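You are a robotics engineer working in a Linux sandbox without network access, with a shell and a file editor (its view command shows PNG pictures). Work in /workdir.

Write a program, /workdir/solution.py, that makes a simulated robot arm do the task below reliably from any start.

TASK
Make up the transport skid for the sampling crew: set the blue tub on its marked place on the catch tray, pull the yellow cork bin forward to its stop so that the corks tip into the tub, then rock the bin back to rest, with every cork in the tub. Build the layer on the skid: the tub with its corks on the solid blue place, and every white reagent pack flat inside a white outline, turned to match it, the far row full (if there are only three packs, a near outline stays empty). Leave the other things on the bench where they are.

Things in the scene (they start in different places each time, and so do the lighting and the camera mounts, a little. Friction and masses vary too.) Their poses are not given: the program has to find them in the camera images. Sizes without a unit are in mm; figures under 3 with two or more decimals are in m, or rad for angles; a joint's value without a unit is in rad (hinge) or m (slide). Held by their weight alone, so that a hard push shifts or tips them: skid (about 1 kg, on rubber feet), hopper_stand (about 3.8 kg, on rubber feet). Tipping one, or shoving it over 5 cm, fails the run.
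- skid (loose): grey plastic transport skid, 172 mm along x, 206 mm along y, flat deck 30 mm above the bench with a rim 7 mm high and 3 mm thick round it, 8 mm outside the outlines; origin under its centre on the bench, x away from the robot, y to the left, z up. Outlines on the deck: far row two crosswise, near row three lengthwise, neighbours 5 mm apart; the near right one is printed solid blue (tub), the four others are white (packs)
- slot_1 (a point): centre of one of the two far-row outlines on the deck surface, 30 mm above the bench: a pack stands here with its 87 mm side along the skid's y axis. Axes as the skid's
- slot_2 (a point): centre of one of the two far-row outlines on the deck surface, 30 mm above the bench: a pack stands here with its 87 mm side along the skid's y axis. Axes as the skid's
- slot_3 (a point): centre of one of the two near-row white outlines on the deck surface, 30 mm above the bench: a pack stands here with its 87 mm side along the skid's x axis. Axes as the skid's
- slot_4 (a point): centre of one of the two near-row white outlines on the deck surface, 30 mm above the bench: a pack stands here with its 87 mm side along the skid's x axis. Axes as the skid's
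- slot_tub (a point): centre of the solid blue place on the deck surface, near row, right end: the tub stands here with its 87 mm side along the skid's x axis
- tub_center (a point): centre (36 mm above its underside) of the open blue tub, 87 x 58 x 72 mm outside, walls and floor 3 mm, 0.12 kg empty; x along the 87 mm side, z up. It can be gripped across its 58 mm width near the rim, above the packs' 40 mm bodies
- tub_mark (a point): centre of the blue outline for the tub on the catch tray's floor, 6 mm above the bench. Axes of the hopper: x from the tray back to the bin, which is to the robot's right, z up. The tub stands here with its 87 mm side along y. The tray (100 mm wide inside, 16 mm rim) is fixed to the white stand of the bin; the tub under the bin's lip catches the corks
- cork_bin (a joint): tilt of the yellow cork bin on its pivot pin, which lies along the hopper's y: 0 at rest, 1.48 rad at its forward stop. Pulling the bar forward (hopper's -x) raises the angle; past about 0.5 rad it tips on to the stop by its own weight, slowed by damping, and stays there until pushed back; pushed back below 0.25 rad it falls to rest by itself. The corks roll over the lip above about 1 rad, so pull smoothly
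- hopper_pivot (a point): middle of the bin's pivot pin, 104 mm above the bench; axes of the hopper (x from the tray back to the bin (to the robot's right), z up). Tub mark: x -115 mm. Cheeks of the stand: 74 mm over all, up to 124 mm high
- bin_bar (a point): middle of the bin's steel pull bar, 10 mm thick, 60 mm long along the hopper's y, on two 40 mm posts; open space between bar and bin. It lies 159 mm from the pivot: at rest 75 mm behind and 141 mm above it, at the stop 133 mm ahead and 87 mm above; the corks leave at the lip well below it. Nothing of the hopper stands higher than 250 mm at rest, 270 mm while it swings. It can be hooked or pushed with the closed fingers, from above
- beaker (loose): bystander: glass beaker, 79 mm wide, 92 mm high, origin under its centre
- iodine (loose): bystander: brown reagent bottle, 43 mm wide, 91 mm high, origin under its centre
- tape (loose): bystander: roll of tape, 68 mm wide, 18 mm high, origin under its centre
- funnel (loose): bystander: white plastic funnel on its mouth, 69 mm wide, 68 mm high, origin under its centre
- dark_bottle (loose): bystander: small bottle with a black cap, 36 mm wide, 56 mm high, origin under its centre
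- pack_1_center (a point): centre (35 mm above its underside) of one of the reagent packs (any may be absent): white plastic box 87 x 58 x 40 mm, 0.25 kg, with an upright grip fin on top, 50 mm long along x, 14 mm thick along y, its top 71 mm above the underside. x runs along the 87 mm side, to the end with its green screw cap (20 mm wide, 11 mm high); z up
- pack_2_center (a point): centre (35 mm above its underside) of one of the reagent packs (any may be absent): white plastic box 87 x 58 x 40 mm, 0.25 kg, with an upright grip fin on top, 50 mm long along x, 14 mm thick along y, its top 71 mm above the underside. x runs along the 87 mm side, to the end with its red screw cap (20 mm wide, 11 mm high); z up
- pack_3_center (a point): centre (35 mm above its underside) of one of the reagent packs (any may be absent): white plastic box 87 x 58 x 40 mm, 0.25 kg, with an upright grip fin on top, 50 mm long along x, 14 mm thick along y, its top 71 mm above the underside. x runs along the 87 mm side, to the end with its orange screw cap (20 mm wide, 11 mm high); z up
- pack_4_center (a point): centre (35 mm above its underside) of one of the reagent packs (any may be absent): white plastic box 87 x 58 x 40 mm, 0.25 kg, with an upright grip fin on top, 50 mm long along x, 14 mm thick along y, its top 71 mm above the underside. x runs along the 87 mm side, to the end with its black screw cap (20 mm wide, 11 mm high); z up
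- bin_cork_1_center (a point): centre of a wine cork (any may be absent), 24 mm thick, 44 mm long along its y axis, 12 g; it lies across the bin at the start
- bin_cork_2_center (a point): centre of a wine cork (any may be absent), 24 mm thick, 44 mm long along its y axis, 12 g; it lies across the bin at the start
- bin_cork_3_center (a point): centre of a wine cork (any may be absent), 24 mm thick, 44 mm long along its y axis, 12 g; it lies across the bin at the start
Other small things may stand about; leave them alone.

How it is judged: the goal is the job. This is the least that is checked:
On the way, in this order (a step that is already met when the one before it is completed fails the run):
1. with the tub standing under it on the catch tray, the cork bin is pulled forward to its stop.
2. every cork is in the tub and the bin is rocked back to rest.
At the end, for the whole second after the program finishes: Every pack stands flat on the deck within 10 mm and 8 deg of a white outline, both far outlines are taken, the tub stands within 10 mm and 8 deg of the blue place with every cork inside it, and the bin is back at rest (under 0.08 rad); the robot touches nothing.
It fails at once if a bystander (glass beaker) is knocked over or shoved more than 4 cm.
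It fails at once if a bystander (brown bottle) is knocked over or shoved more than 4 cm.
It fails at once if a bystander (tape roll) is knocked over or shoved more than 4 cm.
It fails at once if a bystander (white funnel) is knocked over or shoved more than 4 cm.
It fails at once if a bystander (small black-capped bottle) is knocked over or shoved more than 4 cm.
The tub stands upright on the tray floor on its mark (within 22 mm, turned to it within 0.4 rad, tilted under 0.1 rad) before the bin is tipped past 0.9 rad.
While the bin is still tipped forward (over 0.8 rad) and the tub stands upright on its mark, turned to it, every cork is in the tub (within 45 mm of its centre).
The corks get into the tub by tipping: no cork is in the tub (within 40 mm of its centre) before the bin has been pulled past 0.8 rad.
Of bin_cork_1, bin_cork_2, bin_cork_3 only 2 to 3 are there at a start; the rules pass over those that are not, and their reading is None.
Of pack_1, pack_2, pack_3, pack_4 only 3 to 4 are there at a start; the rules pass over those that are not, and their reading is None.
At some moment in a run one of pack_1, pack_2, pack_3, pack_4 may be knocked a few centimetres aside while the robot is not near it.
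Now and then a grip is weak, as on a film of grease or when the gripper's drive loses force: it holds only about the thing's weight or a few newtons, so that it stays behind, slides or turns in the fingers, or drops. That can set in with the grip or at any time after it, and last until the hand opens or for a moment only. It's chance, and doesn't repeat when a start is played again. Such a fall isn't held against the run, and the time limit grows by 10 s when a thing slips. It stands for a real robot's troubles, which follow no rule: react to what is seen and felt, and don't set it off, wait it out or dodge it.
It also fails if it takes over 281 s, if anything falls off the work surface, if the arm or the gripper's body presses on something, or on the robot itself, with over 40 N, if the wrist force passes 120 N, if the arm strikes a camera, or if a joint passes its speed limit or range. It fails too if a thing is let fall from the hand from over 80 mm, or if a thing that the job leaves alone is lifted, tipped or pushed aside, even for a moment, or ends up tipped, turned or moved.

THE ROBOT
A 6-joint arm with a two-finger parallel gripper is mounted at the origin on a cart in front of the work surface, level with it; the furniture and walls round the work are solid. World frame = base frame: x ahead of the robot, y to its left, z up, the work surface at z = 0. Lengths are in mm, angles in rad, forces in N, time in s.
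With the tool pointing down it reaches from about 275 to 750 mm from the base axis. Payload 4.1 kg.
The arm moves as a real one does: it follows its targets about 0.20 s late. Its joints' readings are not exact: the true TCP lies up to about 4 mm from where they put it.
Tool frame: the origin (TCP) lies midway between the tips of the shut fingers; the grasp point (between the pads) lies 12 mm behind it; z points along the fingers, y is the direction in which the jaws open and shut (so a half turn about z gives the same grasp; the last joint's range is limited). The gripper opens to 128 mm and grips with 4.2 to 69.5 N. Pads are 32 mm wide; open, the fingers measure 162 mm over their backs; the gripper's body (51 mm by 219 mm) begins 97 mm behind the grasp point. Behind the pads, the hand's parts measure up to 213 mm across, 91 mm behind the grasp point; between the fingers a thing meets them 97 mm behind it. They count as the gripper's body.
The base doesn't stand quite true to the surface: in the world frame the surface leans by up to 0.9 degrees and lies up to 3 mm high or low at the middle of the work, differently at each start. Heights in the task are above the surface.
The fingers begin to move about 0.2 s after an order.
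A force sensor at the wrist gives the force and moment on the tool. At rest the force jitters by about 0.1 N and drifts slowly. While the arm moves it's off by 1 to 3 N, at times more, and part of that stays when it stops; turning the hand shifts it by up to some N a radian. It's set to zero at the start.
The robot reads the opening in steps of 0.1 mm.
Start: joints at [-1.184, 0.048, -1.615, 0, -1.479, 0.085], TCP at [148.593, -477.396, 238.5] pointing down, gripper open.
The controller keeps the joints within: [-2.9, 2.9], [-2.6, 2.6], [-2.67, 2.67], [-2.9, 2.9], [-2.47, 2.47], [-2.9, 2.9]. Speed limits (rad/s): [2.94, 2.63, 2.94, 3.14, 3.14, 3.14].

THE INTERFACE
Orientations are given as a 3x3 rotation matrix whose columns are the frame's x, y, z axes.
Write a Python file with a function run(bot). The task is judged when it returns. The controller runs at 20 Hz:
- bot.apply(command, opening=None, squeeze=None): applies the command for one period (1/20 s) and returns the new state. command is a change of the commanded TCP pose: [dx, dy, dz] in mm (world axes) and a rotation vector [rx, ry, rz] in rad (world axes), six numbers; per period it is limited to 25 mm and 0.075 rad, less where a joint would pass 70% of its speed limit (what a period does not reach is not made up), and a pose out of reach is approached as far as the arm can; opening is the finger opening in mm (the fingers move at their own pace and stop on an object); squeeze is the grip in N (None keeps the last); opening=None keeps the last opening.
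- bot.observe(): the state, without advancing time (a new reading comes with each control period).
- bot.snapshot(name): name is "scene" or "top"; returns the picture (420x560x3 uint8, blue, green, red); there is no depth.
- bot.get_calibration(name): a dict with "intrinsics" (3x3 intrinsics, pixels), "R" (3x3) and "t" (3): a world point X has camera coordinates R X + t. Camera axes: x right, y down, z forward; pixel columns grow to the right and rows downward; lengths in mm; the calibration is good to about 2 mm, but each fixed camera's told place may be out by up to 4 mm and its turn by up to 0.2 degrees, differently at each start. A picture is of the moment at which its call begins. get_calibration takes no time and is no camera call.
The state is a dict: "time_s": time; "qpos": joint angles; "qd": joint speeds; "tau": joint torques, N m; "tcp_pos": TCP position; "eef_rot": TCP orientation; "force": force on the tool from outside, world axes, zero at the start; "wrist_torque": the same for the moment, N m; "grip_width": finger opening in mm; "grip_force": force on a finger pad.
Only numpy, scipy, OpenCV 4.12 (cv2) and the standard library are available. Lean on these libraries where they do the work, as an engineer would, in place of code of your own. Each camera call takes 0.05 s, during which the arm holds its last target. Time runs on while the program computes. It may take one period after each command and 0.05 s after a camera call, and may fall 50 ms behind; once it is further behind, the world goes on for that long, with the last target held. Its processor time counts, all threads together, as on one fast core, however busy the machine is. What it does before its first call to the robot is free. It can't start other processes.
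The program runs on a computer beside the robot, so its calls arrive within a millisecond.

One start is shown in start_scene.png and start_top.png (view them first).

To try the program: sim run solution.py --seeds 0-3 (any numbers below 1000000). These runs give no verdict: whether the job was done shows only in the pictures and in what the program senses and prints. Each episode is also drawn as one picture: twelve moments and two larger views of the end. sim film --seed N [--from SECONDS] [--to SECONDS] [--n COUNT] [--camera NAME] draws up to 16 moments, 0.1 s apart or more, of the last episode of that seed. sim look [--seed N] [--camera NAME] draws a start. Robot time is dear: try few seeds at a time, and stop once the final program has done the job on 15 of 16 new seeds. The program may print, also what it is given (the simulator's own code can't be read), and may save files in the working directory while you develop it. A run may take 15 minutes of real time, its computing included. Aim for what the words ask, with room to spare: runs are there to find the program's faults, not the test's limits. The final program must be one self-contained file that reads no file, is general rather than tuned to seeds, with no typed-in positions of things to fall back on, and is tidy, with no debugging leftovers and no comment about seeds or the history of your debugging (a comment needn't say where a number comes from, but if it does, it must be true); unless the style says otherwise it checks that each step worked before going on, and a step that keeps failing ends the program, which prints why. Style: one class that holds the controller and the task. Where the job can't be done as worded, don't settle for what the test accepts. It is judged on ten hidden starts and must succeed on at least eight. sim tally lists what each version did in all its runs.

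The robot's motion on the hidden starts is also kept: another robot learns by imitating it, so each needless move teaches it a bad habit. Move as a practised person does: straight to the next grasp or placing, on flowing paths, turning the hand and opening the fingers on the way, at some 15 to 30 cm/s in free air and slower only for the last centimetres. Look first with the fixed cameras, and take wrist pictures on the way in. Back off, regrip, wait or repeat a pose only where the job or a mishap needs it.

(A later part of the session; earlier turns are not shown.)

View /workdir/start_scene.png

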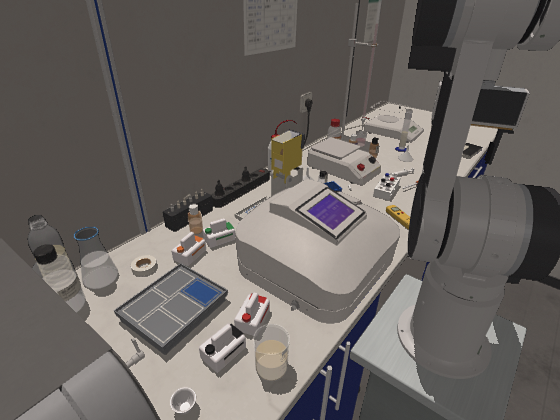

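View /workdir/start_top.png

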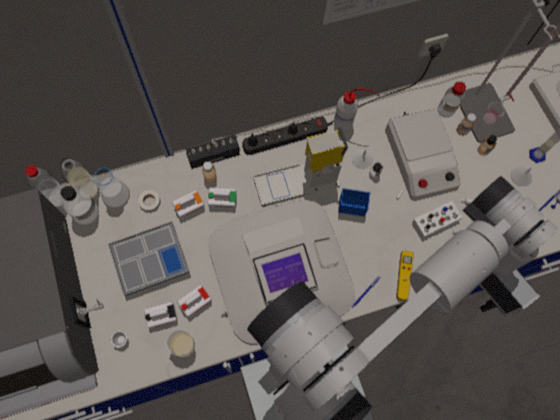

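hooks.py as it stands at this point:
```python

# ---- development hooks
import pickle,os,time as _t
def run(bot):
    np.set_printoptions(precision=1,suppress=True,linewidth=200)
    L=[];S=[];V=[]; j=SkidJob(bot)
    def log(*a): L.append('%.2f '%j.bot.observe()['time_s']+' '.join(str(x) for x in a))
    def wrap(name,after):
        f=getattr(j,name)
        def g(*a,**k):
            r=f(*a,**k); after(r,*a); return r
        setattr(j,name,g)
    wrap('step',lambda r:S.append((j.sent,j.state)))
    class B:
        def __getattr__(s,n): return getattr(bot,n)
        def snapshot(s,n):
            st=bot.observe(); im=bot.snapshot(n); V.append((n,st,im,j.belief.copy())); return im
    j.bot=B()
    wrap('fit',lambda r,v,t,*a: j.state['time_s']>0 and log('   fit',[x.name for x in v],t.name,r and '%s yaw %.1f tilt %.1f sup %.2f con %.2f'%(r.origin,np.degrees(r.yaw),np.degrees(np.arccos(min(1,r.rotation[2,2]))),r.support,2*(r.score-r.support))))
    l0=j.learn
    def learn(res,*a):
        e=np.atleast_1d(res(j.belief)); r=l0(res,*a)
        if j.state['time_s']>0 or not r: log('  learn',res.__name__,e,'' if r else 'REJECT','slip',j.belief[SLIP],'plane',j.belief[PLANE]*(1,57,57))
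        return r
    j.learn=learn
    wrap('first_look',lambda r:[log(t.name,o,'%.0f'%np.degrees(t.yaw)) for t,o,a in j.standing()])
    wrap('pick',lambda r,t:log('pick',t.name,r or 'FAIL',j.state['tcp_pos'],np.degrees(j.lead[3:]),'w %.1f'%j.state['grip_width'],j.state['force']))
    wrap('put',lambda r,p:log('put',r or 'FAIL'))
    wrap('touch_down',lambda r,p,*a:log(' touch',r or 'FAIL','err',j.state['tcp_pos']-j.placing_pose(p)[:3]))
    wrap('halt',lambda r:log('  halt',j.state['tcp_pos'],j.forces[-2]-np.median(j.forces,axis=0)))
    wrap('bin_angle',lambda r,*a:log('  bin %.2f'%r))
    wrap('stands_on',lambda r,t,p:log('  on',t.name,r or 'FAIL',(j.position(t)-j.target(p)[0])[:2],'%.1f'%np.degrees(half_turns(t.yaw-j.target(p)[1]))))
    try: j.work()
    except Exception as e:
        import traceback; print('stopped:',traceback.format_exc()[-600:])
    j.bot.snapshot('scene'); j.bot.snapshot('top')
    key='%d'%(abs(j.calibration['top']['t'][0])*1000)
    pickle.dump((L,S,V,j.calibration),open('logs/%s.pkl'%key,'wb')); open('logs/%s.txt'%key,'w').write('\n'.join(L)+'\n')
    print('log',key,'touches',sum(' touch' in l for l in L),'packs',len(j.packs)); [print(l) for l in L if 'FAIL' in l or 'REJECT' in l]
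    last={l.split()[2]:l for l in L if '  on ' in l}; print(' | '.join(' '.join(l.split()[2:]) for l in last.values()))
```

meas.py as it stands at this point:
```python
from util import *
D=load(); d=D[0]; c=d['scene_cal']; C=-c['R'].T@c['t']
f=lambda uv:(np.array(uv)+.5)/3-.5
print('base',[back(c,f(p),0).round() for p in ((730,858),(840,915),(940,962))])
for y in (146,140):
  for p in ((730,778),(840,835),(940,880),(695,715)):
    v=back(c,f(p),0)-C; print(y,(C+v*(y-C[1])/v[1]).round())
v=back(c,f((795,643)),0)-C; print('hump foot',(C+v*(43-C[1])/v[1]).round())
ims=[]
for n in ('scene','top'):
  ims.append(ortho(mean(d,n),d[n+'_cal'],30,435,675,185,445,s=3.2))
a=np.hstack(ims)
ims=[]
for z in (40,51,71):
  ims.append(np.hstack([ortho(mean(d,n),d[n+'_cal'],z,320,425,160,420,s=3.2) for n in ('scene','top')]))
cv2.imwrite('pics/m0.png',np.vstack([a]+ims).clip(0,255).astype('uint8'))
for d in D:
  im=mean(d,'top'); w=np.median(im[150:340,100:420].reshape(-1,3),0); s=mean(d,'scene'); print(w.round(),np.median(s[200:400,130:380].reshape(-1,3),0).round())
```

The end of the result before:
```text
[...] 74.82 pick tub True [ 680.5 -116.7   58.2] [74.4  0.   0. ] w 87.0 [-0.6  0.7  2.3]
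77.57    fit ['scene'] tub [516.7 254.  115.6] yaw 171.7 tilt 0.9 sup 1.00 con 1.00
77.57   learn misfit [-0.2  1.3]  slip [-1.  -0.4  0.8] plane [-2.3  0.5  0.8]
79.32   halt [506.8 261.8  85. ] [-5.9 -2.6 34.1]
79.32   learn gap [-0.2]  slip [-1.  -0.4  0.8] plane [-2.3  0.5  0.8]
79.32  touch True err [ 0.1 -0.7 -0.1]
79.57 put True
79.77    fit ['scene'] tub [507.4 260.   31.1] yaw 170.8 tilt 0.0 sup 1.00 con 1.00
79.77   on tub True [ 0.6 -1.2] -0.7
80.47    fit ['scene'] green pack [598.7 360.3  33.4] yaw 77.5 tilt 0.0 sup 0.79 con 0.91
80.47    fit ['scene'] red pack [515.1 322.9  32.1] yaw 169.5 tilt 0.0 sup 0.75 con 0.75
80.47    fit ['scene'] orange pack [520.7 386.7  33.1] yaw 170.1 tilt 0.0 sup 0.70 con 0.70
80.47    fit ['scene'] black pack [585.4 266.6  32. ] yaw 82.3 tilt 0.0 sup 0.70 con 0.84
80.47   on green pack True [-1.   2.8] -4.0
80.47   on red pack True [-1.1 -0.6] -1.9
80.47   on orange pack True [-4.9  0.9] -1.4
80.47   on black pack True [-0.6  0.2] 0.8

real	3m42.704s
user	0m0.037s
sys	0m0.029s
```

View /workdir/pics/film_13_2.png

```bash
cd /workdir; cat > show.py <<'E'
import pickle,sys,cv2,numpy as np
L,S,V,C=pickle.load(open('logs/%s.pkl'%sys.argv[1],'rb'))
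cam=sys.argv[2]; x0,y0,w,h=map(int,sys.argv[3].split(',')); ims=[]
for t in map(float,sys.argv[4:]):
    v=min((v for v in V if v[0]==cam),key=lambda v:abs(v[1]['time_s']-t)); f=560/w
    im=cv2.resize(v[2][y0:y0+h,x0:x0+w],None,fx=f,fy=f,interpolation=cv2.INTER_CUBIC); cv2.putText(im,'%.2f'%v[1]['time_s'],(5,25),0,.8,(0,255,255),2); ims.append(im)
while len(ims)%3: ims.append(ims[0]*0)
cv2.imwrite('pics/m0.png',np.vstack([np.hstack(ims[i:i+3]) for i in range(0,len(ims),3)]))
E
python3 show.py 155240 scene 105,225,125,125 7.9 10.95 15.4 22.0 25.1 35.35 43.4 58.8 80.4
python3 - <<'E'
import pickle,numpy as np
np.set_printoptions(precision=1,suppress=True,linewidth=200)
L,S,V,C=pickle.load(open('/workdir/logs/155240.pkl','rb'))
for p,s in S:
    t=s['time_s']
    if 16.4<t<17.9 or 12.9<t<14 or (53.5<t<58.8 and round(t*20)%3==0): print('%.2f'%t,p[:3],s['tcp_pos'],s['force'],'%.1f %.1f'%(s['grip_width'],s['grip_force']))
E
```

View /workdir/pics/m0.png

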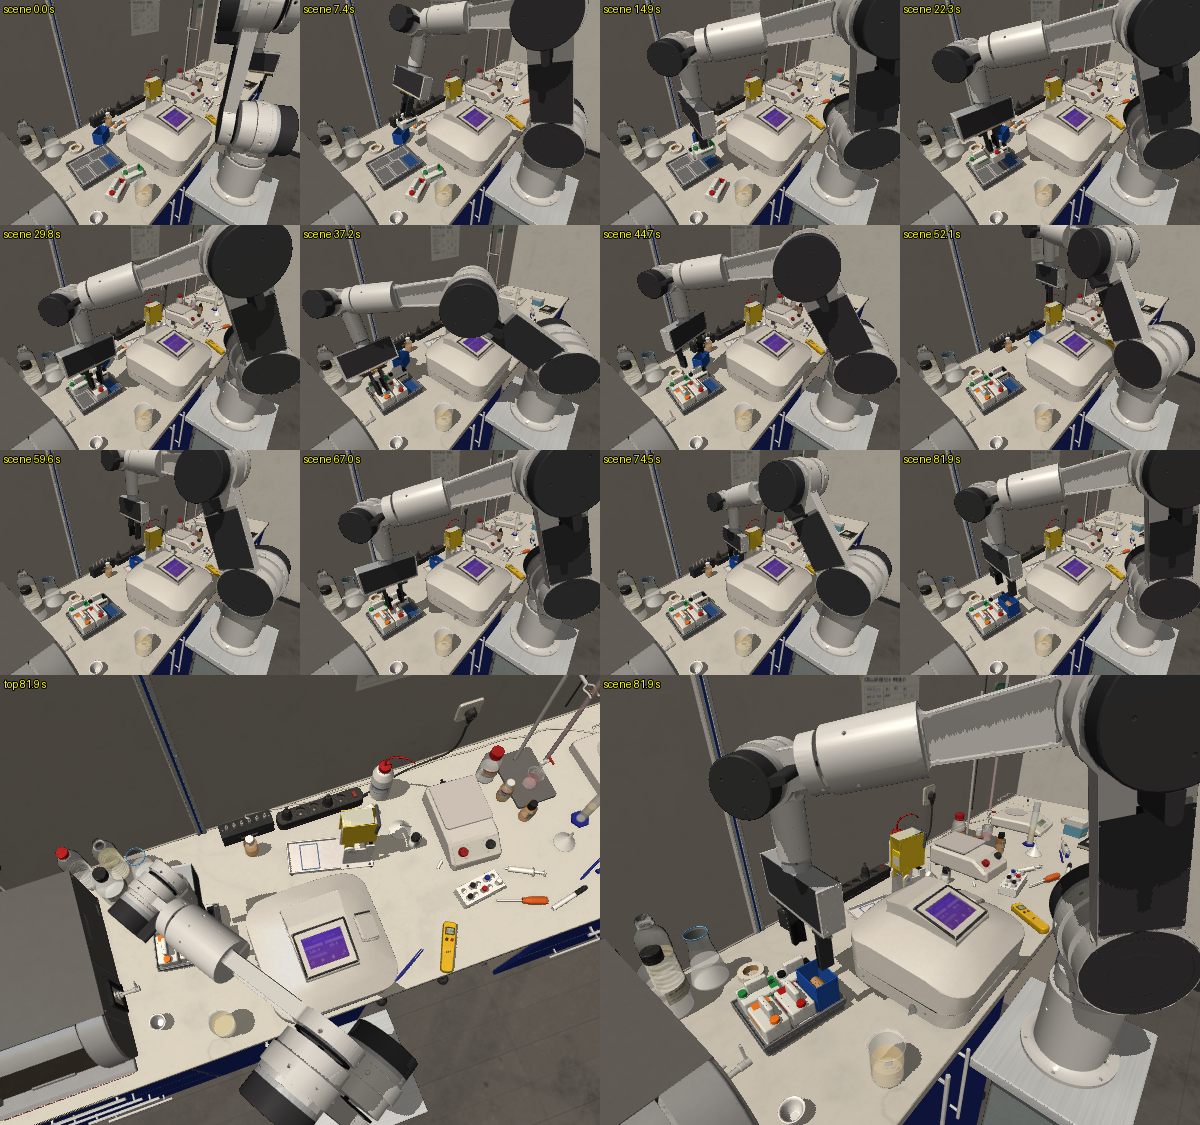

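```text
12.95 [375.2 245.7  48.9] [375.4 244.7  55.8] [ 0.2 -0.5 -0.1] 40.0 0.0
13.00 [375.2 245.7  48.7] [375.4 244.9  53.8] [-0.  -0.2 -0.2] 40.0 0.0
13.05 [375.2 245.7  48.7] [375.4 245.   52.2] [ 0.1  0.1 -0.1] 40.0 0.0
13.10 [375.2 245.7  48.7] [375.4 245.1  51.1] [ 0.1 -0.  -0.1] 40.0 0.0
13.15 [375.2 245.7  48.7] [375.5 245.1  50.5] [ 0.1 -0.2  0. ] 40.0 0.0
13.20 [375.2 245.7  48.7] [375.6 245.3  50.2] [-0.1 -0.2 -0. ] 40.0 0.0
13.25 [375.2 245.7  48.7] [375.7 245.4  50.1] [-0.2  0.   0.3] 35.4 0.0
13.30 [375.2 245.7  48.7] [375.8 245.5  50.1] [-0.2 -0.   0.2] 26.9 0.0
13.35 [375.2 245.7  48.7] [375.9 245.6  50. ] [-0.1 -0.2  0. ] 17.1 0.0
13.40 [375.2 245.7  48.7] [375.9 245.6  50. ] [ 0.3 -0.7  1.8] 13.9 45.0
13.45 [375.2 245.7  48.7] [375.9 245.5  50. ] [-1.  -0.2  6.6] 13.9 45.0
13.50 [375.2 245.7  49.2] [375.9 245.5  50. ] [-1.2 -0.3  8.6] 13.9 45.0
13.55 [375.2 245.7  50.7] [375.9 245.5  50. ] [-1.3 -0.3  8.5] 13.9 45.0
13.60 [375.2 245.7  53.6] [375.9 245.5  50. ] [-1.2 -0.2  8.4] 13.9 45.0
13.65 [375.2 245.7  58.1] [375.8 245.5  50. ] [ 0.6  0.2 -2.3] 13.9 45.0
13.70 [375.2 245.7  64. ] [374.9 244.8  50.5] [-0.1 -0.4 -3.1] 13.9 45.0
13.75 [375.2 245.7  71.4] [373.9 243.9  52. ] [-0.2 -0.5 -3.7] 13.9 45.0
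13.80 [375.2 245.7  79.8] [373.3 243.5  55.2] [-0.4 -0.6 -3.6] 13.9 45.0
13.85 [375.2 245.7  88.7] [373.3 243.5  60.2] [-0.1 -0.8 -4. ] 13.9 45.0
13.90 [375.2 245.7  97.6] [373.8 243.9  67. ] [ 0.  -0.1 -2.8] 13.9 45.0
13.95 [375.2 245.7 106.5] [374.5 244.4  75.1] [-0.2  0.1 -2.7] 13.9 45.0
16.45 [600.6 359.5  92.6] [600.5 358.9  99.2] [-0.1 -0.1 -2.7] 13.9 45.0
16.50 [600.6 359.5  91.5] [600.5 358.9  97.3] [ 0.2 -0.4 -2.5] 13.9 45.0
16.55 [600.6 359.5  90.4] [600.6 358.9  95.7] [ 0.1 -0.4 -2.6] 13.9 45.0
16.60 [600.6 359.5  89.3] [600.7 359.   94.5] [-0.1 -0.3 -2.4] 13.9 45.0
16.65 [600.6 359.5  88.3] [600.8 359.1  93.4] [ 0.  -0.2 -2.3] 13.9 45.0
16.70 [600.6 359.5  87.2] [600.9 359.1  92.3] [-0.2 -0.  -2.3] 13.9 45.0
16.75 [600.6 359.5  86.1] [601.  359.2  91.2] [-0.2 -0.2 -2.1] 13.9 45.0
16.80 [600.6 359.5  85. ] [601.  359.2  90.1] [-0.3 -0.2 -2.3] 13.9 45.0
16.85 [600.6 359.5  83.9] [600.9 359.1  88.9] [ 0.  -0.3 -2.3] 13.9 45.0
16.90 [600.6 359.5  82.8] [600.9 359.1  87.7] [-0.2 -0.3 -1.6] 13.9 45.0
16.95 [600.6 359.5  81.7] [600.8 359.1  86.5] [ 0.1 -0.2 -2.2] 13.9 45.0
17.00 [600.6 359.5  80.6] [600.8 359.   85.3] [ 0.2 -0.4 -2.6] 13.9 45.0
17.05 [600.6 359.5  79.5] [600.8 359.   84.2] [ 0.   0.  -2.3] 13.9 45.0
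17.10 [600.6 359.5  78.4] [600.7 359.   83.1] [-7.2  2.  17.5] 13.9 45.0
17.15 [600.7 359.   83.1] [600.7 359.   83.1] [-8.5  2.  28.2] 13.9 45.0
17.20 [600.7 359.   83.1] [600.7 359.1  83.1] [-8.3  0.5 23.7] 13.9 45.0
17.25 [600.7 359.   83.1] [600.7 359.   83.2] [-6.5 -0.2 16. ] 13.9 45.0
17.30 [600.7 359.   83.1] [600.8 359.   83.2] [-5.1 -0.4  9.8] 13.9 45.0
17.35 [600.7 359.   83.1] [600.8 359.   83.2] [-4.7  0.9  7.9] 13.9 45.0
17.40 [600.7 359.   83.1] [600.9 358.9  83.2] [-0.1  0.2 -0. ] 18.4 0.0
17.45 [600.7 359.   83.7] [600.9 358.8  83.1] [-0.2 -0.1 -0.5] 24.5 0.0
17.50 [600.7 359.   85.4] [601.  358.6  83.2] [ 0.  -0.2 -0.2] 26.8 0.0
17.55 [600.7 359.   88.7] [601.  358.5  83.2] [ 0.2  0.1 -0. ] 27.6 0.0
17.76 [600.7 359.   93.8] [600.8 358.4  87.5] [-0.1 -0.3 -0.3] 28.0 0.0
17.81 [599.9 359.  100.1] [601.1 358.5  88.9] [ 0.3  0.2 -0.1] 28.0 0.0
17.86 [597.6 358.9 107. ] [600.7 358.3  90.5] [-0.2  0.2 -0.2] 28.0 0.0
53.56 [ 636.8 -283.1  244.7] [ 633.2 -301.5  239.1] [-0.5 -1.7  0.7] 0.4 0.7
53.71 [ 640.5 -267.9  248.5] [ 636.7 -286.8  244.4] [ 0.5 -0.8 -0.2] 0.4 0.4
53.86 [ 644.2 -252.5  250.7] [ 640.2 -271.7  248.1] [ 0.  -0.6 -0.5] 0.4 0.3
54.01 [ 648.  -237.   251.3] [ 643.7 -256.5  250.5] [-0.  -0.7 -0.4] 0.4 0.2
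54.16 [ 651.7 -221.6  250.3] [ 647.  -241.   251.5] [-0.5 -0.4 -0.1] 0.4 0.2
54.31 [ 655.4 -206.5  247.8] [ 650.8 -225.7  250.9] [-0.1 -0.5 -0.6] 0.4 0.1
54.46 [ 659.  -191.8  243.7] [ 654.6 -210.6  248.7] [-0.3  0.3 -0.4] 0.4 0.0
54.61 [ 662.5 -177.3  238.8] [ 658.3 -195.8  245. ] [-0.1  0.4 -0.1] 0.4 0.0
54.76 [ 666.1 -162.2  235.8] [ 661.6 -181.3  240.3] [-0.4  0.1 -0.1] 0.4 0.0
54.91 [ 670.1 -146.   235.5] [ 665.1 -166.3  236.9] [-0.8 -0.1 -0.6] 0.4 0.0
55.06 [ 674.  -129.7  235.6] [ 669.2 -150.3  236.3] [-0.4  0.1 -0.3] 0.4 0.0
55.36 [681.5 -99.  232.1] [ 677.2 -120.3  236.7] [ 0.2 -0.6 -0.1] 0.4 0.0
55.51 [686.9 -76.7 219.2] [ 681.2 -104.1  233.7] [-0.1 -0.1  0.1] 0.4 0.0
55.66 [689.6 -65.4 201. ] [686.9 -82.6 222.9] [-0.4  0.6 -0.5] 0.4 0.0
55.81 [689.8 -64.8 183.3] [688.8 -68.7 204.6] [-0.2  1.   0.3] 0.4 0.0
55.96 [689.6 -65.4 165.9] [689.1 -66.  186.8] [-0.9  0.7  0.1] 0.4 0.0
56.11 [688.2 -71.1 157.4] [689.3 -66.2 170.8] [ 0.4  0.1 -0.2] 0.4 0.0
56.26 [686.1 -80.  164.5] [687.4 -70.4 160.1] [-0.2  0.7 -1.2] 0.4 0.0
56.41 [684.2 -87.6 178.8] [686.1 -76.6 162.6] [ 0.7 11.   0.9] 0.4 5.2
56.56 [682.2 -96.  192.8] [684.8 -83.1 176.1] [-3.8 12.2  3.3] 0.4 5.3
56.71 [ 679.9 -105.3  206.3] [682.8 -91.6 190.2] [-4.4  9.6  3.1] 0.4 4.2
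56.86 [ 677.4 -116.   219. ] [ 680.9 -101.7  203.5] [-1.7  5.6  0.4] 0.4 2.2
57.01 [ 674.4 -128.2  230.4] [ 678.8 -113.5  216.4] [-0.1  2.4  0.2] 0.4 0.9
57.16 [ 671.  -142.   239.7] [ 675.8 -125.9  228.1] [ 0.1  2.1 -0.2] 0.4 0.8
57.31 [ 667.4 -157.   247. ] [ 672.3 -139.5  237.8] [ 0.9  1.9 -0.2] 0.4 0.7
57.46 [ 663.6 -172.8  252.6] [ 668.6 -154.3  245.6] [0.8 2.2 0.3] 0.4 0.7
57.61 [ 659.6 -189.1  256.3] [ 664.7 -169.9  252.3] [0.3 1.8 0.8] 0.4 0.6
57.76 [ 655.6 -205.8  258.2] [ 660.8 -186.   256.4] [-0.7  1.5  2.4] 0.4 1.2
57.91 [ 651.5 -222.6  258.3] [ 656.8 -202.6  258.5] [-0.7  0.9  4.7] 0.4 2.2
58.06 [ 647.5 -239.   256.5] [ 652.7 -219.4  258.9] [-0.6  1.   4.8] 0.4 2.5
58.21 [ 644.9 -249.8  254.8] [ 648.5 -235.8  257.4] [ 0.9 -0.2  2.9] 0.4 1.7
58.36 [ 645.5 -247.3  260.9] [ 645.4 -247.4  255.4] [-0.5 -0.2  0. ] 0.4 0.0
58.51 [ 649.3 -231.8  273.8] [ 644.5 -247.7  259.1] [-0.7 -0.8 -0.8] 0.4 0.0
58.66 [ 655.  -208.1  280.6] [ 648.9 -235.5  270.8] [-0.2  0.3  0.1] 0.4 0.0
```

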